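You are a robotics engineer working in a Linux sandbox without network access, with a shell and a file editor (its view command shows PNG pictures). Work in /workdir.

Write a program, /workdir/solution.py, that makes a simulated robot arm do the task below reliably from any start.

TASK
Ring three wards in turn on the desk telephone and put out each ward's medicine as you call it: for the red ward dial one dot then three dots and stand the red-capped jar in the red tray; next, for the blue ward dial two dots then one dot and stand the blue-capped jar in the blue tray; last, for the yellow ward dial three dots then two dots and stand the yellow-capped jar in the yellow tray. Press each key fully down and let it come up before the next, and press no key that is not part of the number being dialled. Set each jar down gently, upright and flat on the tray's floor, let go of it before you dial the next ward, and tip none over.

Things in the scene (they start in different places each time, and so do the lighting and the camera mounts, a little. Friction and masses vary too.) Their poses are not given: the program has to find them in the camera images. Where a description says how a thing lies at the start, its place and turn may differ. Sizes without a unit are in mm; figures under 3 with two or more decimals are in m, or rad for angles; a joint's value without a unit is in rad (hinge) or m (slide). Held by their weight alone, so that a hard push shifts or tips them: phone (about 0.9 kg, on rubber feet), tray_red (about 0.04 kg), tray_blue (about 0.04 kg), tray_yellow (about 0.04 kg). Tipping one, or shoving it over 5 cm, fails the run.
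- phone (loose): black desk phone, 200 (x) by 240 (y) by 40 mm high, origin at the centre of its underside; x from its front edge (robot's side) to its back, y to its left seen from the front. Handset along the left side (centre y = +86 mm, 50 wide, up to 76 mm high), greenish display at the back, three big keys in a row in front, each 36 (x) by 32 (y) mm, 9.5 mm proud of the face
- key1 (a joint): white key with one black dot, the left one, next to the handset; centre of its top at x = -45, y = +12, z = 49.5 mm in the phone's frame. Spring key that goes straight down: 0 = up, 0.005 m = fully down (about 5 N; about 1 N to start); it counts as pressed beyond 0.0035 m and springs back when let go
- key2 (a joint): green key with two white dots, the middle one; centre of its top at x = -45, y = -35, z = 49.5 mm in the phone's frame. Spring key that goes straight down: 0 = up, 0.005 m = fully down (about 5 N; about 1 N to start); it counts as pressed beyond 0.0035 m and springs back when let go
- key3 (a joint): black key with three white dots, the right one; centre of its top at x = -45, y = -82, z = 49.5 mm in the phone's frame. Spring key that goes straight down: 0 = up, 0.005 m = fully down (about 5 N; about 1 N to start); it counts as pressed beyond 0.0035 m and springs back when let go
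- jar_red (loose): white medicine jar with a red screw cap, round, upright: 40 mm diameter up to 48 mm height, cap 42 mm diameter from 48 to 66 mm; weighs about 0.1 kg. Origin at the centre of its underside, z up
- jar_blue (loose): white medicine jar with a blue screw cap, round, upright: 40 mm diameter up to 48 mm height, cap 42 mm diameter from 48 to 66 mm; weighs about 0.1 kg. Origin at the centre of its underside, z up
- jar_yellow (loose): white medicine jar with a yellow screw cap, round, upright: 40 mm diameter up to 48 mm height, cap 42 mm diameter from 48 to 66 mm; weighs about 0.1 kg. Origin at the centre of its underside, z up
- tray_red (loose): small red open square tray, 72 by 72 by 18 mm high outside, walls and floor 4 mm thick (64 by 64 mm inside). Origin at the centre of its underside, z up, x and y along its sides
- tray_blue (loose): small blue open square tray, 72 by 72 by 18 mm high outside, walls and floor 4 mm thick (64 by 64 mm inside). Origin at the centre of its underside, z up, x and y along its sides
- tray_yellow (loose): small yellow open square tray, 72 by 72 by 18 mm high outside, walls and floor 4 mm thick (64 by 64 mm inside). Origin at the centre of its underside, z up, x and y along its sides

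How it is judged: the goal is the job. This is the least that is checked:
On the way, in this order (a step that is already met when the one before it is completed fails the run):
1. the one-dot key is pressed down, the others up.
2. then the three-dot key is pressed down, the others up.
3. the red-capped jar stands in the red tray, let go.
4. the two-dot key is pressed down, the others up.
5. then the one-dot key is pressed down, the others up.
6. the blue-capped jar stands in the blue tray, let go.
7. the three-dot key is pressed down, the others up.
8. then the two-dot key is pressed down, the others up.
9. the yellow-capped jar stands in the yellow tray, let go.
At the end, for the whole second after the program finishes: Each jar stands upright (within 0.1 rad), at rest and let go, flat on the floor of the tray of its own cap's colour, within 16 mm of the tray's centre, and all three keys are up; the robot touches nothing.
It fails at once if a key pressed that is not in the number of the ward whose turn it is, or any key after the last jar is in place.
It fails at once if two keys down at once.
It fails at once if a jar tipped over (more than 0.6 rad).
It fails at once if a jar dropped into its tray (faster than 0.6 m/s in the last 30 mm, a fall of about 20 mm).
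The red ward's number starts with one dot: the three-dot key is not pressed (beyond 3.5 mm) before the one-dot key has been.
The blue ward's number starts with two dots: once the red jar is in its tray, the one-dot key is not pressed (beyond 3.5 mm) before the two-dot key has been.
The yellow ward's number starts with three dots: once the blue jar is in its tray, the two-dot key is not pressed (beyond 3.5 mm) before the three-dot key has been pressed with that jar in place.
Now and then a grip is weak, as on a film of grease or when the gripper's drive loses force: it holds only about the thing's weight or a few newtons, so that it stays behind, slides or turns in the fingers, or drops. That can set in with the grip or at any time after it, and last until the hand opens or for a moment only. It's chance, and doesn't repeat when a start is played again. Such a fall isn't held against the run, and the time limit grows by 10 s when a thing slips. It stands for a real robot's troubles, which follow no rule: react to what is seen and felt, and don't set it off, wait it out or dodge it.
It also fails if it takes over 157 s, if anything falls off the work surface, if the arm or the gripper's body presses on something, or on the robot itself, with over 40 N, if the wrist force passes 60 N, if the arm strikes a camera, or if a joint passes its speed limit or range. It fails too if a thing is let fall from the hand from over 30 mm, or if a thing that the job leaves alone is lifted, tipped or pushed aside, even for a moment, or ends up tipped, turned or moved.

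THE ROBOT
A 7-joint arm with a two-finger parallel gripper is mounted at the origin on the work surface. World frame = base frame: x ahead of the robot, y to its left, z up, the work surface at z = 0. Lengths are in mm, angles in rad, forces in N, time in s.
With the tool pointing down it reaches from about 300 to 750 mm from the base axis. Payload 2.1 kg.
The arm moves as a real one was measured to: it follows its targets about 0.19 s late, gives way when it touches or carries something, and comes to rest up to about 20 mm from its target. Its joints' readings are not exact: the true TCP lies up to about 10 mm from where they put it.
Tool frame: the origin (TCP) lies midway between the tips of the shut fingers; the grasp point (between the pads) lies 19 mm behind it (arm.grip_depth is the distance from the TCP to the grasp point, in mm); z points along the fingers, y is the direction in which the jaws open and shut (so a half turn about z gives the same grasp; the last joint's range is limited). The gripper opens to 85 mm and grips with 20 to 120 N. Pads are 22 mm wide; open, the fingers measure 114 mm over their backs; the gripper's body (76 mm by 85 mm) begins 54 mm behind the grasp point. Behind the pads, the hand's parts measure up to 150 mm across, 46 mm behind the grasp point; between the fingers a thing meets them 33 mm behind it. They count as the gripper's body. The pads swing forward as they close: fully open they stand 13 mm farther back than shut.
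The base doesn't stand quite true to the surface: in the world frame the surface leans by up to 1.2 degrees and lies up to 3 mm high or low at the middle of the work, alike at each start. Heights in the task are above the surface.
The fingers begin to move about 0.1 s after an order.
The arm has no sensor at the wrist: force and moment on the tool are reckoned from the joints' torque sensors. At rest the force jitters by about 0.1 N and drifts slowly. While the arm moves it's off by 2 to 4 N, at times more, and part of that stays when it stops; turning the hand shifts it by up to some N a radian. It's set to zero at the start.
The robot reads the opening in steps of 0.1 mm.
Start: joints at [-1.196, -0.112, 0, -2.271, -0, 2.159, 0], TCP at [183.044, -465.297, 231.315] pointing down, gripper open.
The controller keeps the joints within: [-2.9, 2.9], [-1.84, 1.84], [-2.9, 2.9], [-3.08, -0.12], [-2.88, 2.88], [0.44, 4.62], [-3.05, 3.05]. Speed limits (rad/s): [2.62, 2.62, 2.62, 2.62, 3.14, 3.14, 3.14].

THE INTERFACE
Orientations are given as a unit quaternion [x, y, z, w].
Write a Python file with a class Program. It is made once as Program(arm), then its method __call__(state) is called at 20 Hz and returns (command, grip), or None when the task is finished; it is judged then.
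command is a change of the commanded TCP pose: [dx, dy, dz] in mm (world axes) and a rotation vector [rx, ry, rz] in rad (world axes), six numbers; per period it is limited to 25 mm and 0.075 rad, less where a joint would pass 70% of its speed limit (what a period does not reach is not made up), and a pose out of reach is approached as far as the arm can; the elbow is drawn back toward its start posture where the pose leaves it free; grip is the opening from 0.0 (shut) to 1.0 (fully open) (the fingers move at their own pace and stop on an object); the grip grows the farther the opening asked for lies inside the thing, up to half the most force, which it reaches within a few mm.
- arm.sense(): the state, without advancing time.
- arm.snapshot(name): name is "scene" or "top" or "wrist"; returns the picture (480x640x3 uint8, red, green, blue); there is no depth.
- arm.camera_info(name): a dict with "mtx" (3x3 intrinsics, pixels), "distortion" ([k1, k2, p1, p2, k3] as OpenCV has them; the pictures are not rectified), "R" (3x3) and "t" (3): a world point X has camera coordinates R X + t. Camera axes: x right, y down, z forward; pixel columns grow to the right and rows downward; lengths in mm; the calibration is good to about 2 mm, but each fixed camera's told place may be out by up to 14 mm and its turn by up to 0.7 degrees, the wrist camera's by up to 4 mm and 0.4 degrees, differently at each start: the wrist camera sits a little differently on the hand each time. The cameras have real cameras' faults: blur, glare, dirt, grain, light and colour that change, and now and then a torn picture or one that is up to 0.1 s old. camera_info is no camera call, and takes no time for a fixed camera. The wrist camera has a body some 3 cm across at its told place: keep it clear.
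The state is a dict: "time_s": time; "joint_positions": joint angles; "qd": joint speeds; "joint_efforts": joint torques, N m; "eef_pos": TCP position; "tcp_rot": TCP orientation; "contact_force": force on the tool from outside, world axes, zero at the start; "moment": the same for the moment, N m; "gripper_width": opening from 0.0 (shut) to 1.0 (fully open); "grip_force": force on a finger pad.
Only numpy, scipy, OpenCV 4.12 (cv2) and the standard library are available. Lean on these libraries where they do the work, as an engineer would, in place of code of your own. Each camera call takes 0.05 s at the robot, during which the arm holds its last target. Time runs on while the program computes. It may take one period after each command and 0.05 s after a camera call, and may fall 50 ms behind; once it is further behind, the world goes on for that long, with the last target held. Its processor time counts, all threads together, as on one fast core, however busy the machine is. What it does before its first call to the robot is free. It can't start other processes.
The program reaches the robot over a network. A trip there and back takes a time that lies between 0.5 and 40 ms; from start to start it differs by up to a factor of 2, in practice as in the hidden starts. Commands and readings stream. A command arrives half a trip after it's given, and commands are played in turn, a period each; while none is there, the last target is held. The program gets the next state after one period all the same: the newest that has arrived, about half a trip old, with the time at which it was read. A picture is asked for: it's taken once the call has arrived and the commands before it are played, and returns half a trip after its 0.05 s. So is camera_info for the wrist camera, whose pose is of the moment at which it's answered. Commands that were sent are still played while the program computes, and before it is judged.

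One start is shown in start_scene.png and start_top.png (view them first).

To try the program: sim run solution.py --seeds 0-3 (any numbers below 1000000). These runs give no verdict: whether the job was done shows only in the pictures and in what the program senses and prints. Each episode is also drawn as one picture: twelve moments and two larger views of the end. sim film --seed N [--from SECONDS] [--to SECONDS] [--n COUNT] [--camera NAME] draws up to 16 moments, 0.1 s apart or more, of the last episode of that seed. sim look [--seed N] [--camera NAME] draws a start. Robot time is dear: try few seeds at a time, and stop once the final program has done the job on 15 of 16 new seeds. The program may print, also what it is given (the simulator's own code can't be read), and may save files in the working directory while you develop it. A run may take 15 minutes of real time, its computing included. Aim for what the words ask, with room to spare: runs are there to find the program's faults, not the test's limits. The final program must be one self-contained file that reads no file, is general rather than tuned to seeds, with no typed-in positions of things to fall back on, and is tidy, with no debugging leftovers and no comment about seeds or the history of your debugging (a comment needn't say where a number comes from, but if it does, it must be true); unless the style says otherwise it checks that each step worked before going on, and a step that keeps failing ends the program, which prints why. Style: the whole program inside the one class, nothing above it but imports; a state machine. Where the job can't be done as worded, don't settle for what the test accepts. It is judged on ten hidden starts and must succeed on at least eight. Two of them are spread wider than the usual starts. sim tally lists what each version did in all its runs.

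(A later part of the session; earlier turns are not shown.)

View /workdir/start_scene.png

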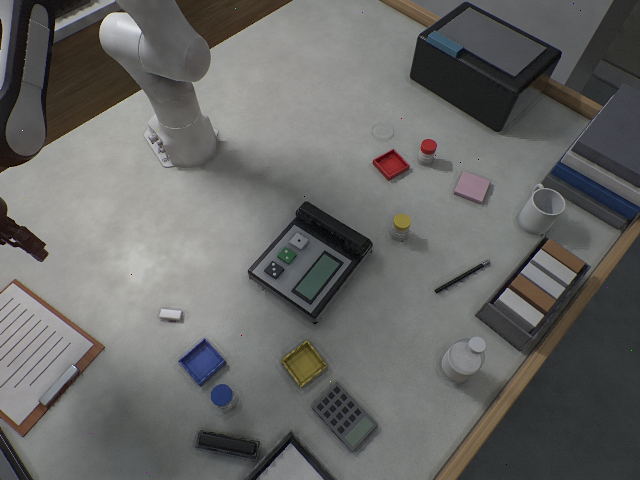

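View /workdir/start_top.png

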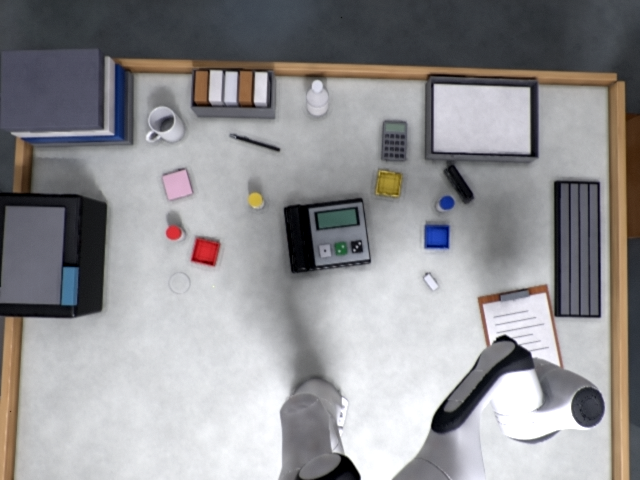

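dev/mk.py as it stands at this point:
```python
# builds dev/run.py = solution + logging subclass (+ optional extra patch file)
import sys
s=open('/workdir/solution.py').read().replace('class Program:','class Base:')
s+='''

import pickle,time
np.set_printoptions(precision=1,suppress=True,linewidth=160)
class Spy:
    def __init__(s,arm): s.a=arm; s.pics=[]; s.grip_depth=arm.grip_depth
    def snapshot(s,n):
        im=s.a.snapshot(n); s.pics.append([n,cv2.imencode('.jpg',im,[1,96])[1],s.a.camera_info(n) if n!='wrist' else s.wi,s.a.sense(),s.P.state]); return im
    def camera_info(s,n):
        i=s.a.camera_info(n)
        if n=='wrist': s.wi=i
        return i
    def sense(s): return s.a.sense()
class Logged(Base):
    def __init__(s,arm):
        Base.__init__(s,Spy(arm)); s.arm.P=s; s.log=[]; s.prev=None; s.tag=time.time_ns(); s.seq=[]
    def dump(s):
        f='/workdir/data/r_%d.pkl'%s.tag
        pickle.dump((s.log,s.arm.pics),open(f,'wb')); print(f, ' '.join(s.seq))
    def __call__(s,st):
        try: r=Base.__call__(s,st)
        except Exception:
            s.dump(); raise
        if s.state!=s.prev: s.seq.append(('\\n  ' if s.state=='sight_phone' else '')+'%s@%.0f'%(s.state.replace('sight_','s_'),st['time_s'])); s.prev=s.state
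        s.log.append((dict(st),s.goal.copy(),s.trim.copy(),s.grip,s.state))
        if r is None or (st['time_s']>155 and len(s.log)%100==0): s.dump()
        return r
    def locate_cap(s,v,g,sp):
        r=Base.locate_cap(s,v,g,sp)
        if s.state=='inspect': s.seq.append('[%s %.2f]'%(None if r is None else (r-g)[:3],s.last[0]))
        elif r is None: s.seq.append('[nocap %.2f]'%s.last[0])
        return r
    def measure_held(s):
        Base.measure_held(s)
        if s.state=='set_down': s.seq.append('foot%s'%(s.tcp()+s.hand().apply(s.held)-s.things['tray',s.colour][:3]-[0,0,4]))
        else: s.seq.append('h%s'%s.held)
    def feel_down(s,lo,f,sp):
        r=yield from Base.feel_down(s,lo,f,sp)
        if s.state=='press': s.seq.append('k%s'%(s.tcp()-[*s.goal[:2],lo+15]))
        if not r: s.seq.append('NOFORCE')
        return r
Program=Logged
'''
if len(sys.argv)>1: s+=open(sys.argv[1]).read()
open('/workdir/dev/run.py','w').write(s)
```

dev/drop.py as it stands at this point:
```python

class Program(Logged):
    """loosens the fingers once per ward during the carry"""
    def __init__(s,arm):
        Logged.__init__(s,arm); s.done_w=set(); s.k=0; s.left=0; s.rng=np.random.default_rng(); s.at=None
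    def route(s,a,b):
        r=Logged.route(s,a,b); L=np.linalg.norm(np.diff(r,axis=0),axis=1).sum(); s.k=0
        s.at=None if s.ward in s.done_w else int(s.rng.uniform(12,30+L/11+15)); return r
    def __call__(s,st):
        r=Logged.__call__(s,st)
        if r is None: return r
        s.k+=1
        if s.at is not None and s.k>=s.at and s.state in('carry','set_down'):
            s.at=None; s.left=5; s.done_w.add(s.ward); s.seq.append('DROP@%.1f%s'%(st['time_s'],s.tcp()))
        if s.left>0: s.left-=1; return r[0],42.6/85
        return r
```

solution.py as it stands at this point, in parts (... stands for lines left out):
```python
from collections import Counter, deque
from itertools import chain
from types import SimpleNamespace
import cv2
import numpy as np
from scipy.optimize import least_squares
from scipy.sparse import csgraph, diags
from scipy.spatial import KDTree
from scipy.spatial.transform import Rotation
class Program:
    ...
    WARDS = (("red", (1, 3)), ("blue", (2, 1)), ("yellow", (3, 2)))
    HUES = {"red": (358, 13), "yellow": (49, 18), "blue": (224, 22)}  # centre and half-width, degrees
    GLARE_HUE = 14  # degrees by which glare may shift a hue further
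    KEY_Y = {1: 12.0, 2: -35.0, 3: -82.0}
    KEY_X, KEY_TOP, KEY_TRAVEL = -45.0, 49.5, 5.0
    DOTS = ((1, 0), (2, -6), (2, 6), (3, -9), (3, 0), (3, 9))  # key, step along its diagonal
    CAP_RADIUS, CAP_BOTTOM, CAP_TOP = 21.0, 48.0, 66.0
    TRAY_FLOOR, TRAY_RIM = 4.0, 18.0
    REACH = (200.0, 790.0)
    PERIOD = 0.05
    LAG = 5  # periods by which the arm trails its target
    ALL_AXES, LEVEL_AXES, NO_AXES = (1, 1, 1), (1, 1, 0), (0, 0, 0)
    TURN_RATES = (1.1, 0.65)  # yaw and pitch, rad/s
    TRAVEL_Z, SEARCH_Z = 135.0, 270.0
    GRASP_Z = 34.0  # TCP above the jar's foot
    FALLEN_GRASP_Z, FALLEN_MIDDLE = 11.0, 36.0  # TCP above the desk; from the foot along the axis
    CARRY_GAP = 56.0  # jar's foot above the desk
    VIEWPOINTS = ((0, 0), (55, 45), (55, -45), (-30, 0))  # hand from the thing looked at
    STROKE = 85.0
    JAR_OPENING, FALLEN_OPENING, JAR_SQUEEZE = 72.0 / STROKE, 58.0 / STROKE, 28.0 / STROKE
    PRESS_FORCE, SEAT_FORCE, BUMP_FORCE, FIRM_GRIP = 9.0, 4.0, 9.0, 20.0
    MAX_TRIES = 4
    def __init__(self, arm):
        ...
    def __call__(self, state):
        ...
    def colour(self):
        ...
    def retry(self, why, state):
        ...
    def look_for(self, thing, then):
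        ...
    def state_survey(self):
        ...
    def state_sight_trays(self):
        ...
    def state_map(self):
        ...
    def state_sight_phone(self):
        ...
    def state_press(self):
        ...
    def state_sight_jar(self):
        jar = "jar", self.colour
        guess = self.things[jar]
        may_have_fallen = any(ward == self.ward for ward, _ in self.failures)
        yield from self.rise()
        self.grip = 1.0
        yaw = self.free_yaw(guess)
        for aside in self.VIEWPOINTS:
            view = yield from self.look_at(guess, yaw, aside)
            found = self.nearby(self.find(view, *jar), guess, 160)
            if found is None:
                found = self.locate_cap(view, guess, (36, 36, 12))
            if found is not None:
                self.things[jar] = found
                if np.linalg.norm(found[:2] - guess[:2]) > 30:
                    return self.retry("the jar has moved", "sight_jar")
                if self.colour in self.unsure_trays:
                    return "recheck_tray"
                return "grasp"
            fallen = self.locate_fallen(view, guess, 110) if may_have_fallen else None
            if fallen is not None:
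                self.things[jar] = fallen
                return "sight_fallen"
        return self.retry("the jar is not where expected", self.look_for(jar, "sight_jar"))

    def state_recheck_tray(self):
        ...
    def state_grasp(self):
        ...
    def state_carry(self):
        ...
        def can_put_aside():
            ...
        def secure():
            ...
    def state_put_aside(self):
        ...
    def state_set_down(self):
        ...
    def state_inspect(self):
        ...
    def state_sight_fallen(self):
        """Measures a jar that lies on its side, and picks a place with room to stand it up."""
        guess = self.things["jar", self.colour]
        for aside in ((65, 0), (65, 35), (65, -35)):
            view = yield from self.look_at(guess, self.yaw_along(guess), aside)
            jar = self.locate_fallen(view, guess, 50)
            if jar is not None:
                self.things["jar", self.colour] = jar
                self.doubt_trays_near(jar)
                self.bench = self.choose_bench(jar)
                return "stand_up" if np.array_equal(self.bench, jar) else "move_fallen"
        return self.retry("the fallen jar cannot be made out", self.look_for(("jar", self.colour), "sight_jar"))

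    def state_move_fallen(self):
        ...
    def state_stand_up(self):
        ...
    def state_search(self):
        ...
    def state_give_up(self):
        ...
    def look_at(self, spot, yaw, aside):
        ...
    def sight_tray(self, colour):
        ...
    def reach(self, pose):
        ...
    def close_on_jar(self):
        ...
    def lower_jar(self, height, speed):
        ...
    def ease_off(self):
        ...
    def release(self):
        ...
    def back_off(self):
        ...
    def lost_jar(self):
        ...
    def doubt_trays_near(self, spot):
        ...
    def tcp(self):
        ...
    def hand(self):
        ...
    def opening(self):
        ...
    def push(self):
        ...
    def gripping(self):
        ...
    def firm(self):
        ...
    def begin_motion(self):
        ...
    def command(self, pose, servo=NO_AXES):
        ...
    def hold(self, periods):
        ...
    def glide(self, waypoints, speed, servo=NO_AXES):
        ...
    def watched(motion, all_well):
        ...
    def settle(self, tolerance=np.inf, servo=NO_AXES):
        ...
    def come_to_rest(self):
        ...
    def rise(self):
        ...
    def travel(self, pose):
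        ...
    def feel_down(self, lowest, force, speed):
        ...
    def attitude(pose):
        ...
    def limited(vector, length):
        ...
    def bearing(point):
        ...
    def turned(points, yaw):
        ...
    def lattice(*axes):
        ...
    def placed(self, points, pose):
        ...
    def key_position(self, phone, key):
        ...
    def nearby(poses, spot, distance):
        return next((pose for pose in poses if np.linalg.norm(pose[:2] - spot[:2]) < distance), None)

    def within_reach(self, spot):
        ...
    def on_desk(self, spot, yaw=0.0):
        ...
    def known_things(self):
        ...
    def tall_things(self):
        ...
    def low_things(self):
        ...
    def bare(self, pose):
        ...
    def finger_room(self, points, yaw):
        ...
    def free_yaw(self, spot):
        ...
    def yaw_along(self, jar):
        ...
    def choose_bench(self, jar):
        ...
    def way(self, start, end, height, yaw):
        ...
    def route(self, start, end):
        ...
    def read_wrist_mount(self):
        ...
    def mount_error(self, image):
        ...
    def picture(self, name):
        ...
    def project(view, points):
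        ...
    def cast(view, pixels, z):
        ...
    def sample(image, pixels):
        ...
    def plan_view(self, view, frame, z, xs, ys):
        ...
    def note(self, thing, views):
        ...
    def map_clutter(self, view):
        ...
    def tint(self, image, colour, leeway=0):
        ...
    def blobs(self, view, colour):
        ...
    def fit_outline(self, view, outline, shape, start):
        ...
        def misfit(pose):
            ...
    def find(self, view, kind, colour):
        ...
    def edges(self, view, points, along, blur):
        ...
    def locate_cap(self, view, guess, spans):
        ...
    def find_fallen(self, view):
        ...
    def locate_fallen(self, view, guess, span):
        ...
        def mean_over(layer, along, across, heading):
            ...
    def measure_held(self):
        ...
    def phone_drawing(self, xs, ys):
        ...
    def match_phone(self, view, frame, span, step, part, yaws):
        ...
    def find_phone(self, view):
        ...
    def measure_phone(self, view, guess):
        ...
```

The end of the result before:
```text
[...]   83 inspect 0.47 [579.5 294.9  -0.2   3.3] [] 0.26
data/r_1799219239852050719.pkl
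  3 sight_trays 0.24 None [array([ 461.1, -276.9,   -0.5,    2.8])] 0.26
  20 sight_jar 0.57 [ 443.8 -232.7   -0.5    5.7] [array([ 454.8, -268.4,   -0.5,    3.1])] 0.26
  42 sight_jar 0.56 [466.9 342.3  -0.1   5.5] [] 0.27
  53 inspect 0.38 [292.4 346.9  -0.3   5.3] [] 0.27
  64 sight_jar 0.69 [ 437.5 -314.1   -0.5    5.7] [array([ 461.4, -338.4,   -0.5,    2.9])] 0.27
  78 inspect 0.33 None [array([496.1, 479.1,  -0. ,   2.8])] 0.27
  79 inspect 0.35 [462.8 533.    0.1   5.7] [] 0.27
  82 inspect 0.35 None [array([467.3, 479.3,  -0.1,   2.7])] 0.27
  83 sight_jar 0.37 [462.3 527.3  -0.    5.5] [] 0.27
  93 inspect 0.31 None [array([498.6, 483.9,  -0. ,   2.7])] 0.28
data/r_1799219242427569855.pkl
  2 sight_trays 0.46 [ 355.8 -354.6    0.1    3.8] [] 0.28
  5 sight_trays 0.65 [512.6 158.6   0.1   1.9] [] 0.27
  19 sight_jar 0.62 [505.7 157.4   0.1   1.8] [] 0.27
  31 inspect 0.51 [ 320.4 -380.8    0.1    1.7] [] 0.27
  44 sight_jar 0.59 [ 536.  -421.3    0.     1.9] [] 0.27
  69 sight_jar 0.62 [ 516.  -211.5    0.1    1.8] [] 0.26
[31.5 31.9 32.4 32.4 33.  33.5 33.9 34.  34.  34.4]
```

```bash
cd /workdir; python3 - <<'E'
s=open('solution.py').read()
def rep(a,b,n=1):
    global s
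    assert s.count(a)==n,(a,s.count(a)); s=s.replace(a,b)
rep('''            fallen = self.locate_fallen(view, guess, 110) if may_have_fallen else None
            if fallen is not None:
                self.things[jar] = fallen
                return "sight_fallen"
''','''            if may_have_fallen:
                found = self.nearby([self.locate_fallen(view, guess, 110), *self.find_fallen(view)], guess, 160)
            if found is not None:
                self.things[jar] = found
                return "sight_fallen"
''')
rep('''            found = self.nearby(self.find(view, *jar), guess, 160)
''','''            found = self.nearby(self.find(view, *jar), guess, 160)
''')
rep("return next((pose for pose in poses if np.linalg.norm(pose[:2] - spot[:2]) < distance), None)",
'''"""The first of the poses that lies within `distance` of `spot`, or None."""
        return next((p for p in poses if p is not None and np.linalg.norm(p[:2] - spot[:2]) < distance), None)''')
rep('''            jar = self.locate_fallen(view, guess, 50)
''','''            upright = self.nearby(self.find(view, "jar", self.colour), guess, 80)
            if upright is not None:
                self.things["jar", self.colour] = upright
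                return self.retry("the jar has not fallen over after all", "sight_jar")
            jar = self.locate_fallen(view, guess, 50)
''')
open('solution.py','w').write(s)
m=open('dev/mk.py').read()
m=m.replace("(st['time_s']>155 and len(s.log)%100==0): s.dump()","(st['time_s']>155 and len(s.log)%60==0): s.dump(r is None or not s.said); s.said=True").replace("def dump(s):","def dump(s,say=True):").replace("; print(f, ' '.join(s.seq))","\n        if say: print(f, ' '.join(s.seq))").replace("s.prev=None;","s.prev=None; s.said=False;")
open('dev/mk.py','w').write(m)
E
cat > dev/drop.py <<'E'

class Program(Logged):
    """loosens the fingers during the red carry and during the blue set-down; stops after the blue ward"""
    def __init__(s,arm):
        Logged.__init__(s,arm); s.done_w=set(); s.k=0; s.left=0; s.rng=np.random.default_rng(); s.at=None; s.WARDS=s.WARDS[:2]
    def state_carry(s):
        if s.ward==0 and 0 not in s.done_w:
            L=np.linalg.norm(s.things['jar','red'][:2]-s.things['tray','red'][:2]); s.k=0; s.at=int(s.rng.uniform(5,25+L/11))
        return (yield from Logged.state_carry(s))
    def state_set_down(s):
        if s.ward==1 and 1 not in s.done_w: s.k=0; s.at=int(s.rng.uniform(3,38))
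        return (yield from Logged.state_set_down(s))
    def __call__(s,st):
        r=Logged.__call__(s,st)
        if r is None: return r
        s.k+=1
        if s.at is not None and s.k>=s.at and s.state in('carry','set_down'):
            s.at=None; s.left=5; s.done_w.add(s.ward); s.seq.append('DROP@%.1f%s'%(st['time_s'],s.tcp()))
        if s.left>0: s.left-=1; return r[0],42.6/85
        return r
E
python3 dev/mk.py dev/drop.py; sim run dev/run.py --seeds 104-107
```

```text
seed 104: ran (98.74 s, 2.27 s of it while the program computed)
  peaks (forces smoothed over 0.04 s; joint_speed as a share of its limit): {'wrist_N': 14.21, 'joint_speed': 0.44}
  printed:
    23 s, red ward: the grip is failing
    23 s, red ward: the jar slipped out of the fingers
    40 s, red ward: the fallen jar had to be moved to a clear place
    57 s, red ward: the fallen jar had to be stood up
    93 s, blue ward: the jar did not come down on the tray's floor
    /workdir/data/r_1799220135378081001.pkl survey@0 s_trays@0 map@7 
      s_phone@7 press@10 k[-0.9 -0.1 -1.8] k[-3.9  1.2 -0.4] s_jar@17 grasp@19 carry@22 DROP@22.4[ 543.9 -193.1   56.9] put_aside@23 s_jar@23 [nocap 0.01] s_fallen@26 move_fallen@29 s_fallen@40 stand_up@42 s_jar@57 grasp@58 carry@61 h[ 4.1  0.1 35.8] h[ 4.6  0.9 36.5] set_down@65 foot[ 2.5  2.9 -1.7] inspect@68 [[ 2.7 -1.1 -2. ] 0.79] 
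      s_phone@70 press@72 k[-3.4  0.3 -0.3] k[-1.5 -1.2 -1. ] s_jar@79 grasp@82 carry@85 h[ 0.2 -0.5 34.3] h[-0.7  0.9 32.7] set_down@91 DROP@91.5[542.1 220.7  69.9] foot[ 9.1  9.5 -1.8] foot[-6.4 -2.5 -0.8] inspect@96 [[-4.9 -4.4 -4.2] 0.79] done@97
seed 105: ran (109.76 s, 2.67 s of it while the program computed)
  peaks (forces smoothed over 0.04 s; joint_speed as a share of its limit): {'wrist_N': 13.4, 'joint_speed': 0.46}
  printed:
    27 s, red ward: the grip is failing
    27 s, red ward: the jar slipped out of the fingers
    42 s, red ward: the fallen jar had to be moved to a clear place
    59 s, red ward: the fallen jar had to be stood up
    96 s, blue ward: the jar slipped out of the fingers
    /workdir/data/r_1799220135342459353.pkl survey@0 s_trays@0 map@8 
      s_phone@9 press@12 k[-0.7  0.  -0.6] k[-3.7  1.7  0.8] s_jar@19 grasp@22 carry@25 h[-4.2 -0.8 30.4] DROP@26.4[629.3 335.   73. ] put_aside@27 s_jar@27 [nocap 0.00] s_fallen@29 move_fallen@32 s_fallen@42 stand_up@44 s_jar@59 grasp@60 carry@63 h[-1.5  0.4 33.5] h[-1.3  0.5 35. ] set_down@69 foot[ 1.2 -3.4 -2.9] inspect@73 [[ 1.5 -2.  -4.2] 0.72] 
      s_phone@74 press@77 k[-2.4  0.4 -0.3] k[-1.2  0.4 -0.8] s_jar@83 grasp@86 carry@89 h[ 3.  -0.9 33.5] h[ 1.7  0.4 33.5] set_down@95 DROP@95.2[441.2 496.5  73.6] s_jar@96 grasp@98 carry@101 h[-5.7 -0.8 28.2] h[-5.8 -0.8 28.2] set_down@103 foot[2.9 2.6 1.4] inspect@107 [[ 5.6  1.1 -1.2] 0.75] done@108
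seed 106: ran (91.87 s, 2.37 s of it while the program computed)
  peaks (forces smoothed over 0.04 s; joint_speed as a share of its limit): {'wrist_N': 23.71, 'joint_speed': 0.51}
  printed:
    22 s, red ward: the grip is failing
    23 s, red ward: the jar slipped out of the fingers
    38 s, red ward: the fallen jar had to be moved to a clear place
    54 s, red ward: the fallen jar had to be stood up
    /workdir/data/r_1799220135367618692.pkl survey@0 s_trays@0 map@6 
      s_phone@7 press@9 k[-3.1  0.7 -1.5] k[-0.9  0.8  0.6] s_jar@16 grasp@18 carry@21 DROP@21.6[ 622.9 -215.    87.2] h[-2.9 -0.8 31.2] put_aside@22 s_jar@23 [nocap 0.14] s_fallen@24 move_fallen@26 s_fallen@38 stand_up@40 s_jar@54 grasp@55 carry@58 h[-3.5  0.5 33.5] h[-1.5  1.5 38.7] set_down@63 foot[2.6 3.7 0.5] inspect@66 [[ 5.1 -0.2 -8. ] 0.71] 
      s_phone@68 press@70 k[-0.  -0.3 -0.7] k[-3.9 -1.4 -1.7] s_jar@77 grasp@80 carry@83 h[-4.2  0.1 31.9] h[-3.9 -1.1 31.2] set_down@86 DROP@87.3[594.  362.6  56.3] foot[ 5.   6.7 -1.8] inspect@89 [[ 6.8  4.3 -1.2] 0.73] done@90
seed 107: ran (90.82 s, 2.33 s of it while the program computed)
  peaks (forces smoothed over 0.04 s; joint_speed as a share of its limit): {'wrist_N': 15.99, 'joint_speed': 0.44}
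  printed:
    23 s, red ward: the grip is failing
    23 s, red ward: the jar slipped out of the fingers
    41 s, red ward: the fallen jar had to be stood up
    77 s, blue ward: the jar slipped out of the fingers
    /workdir/data/r_1799220135341269813.pkl survey@0 s_trays@0 map@6 
      s_phone@7 press@9 k[-0.   0.5 -1.9] k[-0.1  0.2  0.2] s_jar@16 grasp@18 carry@21 h[-1.9 -0.4 32.7] DROP@22.4[ 416.8 -275.8   83. ] put_aside@23 s_jar@23 [nocap 0.00] s_fallen@24 stand_up@26 s_jar@41 grasp@42 carry@45 h[ 2.1 -0.  35. ] h[ 1.9  0.9 33.5] set_down@49 foot[2.5 2.4 0.6] inspect@53 [[ 3.7 -0.9 -3.5] 0.75] 
      s_phone@54 press@56 k[ 0.2 -0.1 -1.5] k[-4.9 -1.1 -2.5] s_jar@63 grasp@66 carry@69 h[-4.7  0.4 31.2] h[-3.4 -0.8 32.7] set_down@75 DROP@76.3[ 446.  -410.2   90.6] s_jar@77 grasp@79 carry@82 h[ 1.2 -0.  30.5] h[ 1.6  0.  30.5] set_down@84 foot[ 2.6 -1.8 -3.4] inspect@88 [[ 1.7 -4.7 -8.8] 0.82] done@89
seed 104 drawn, picture: /workdir/pics/film_34_104.png
seed 105 drawn, picture: /workdir/pics/film_34_105.png
seed 106 drawn, picture: /workdir/pics/film_34_106.png
seed 107 drawn, picture: /workdir/pics/film_34_107.png
4 run
```

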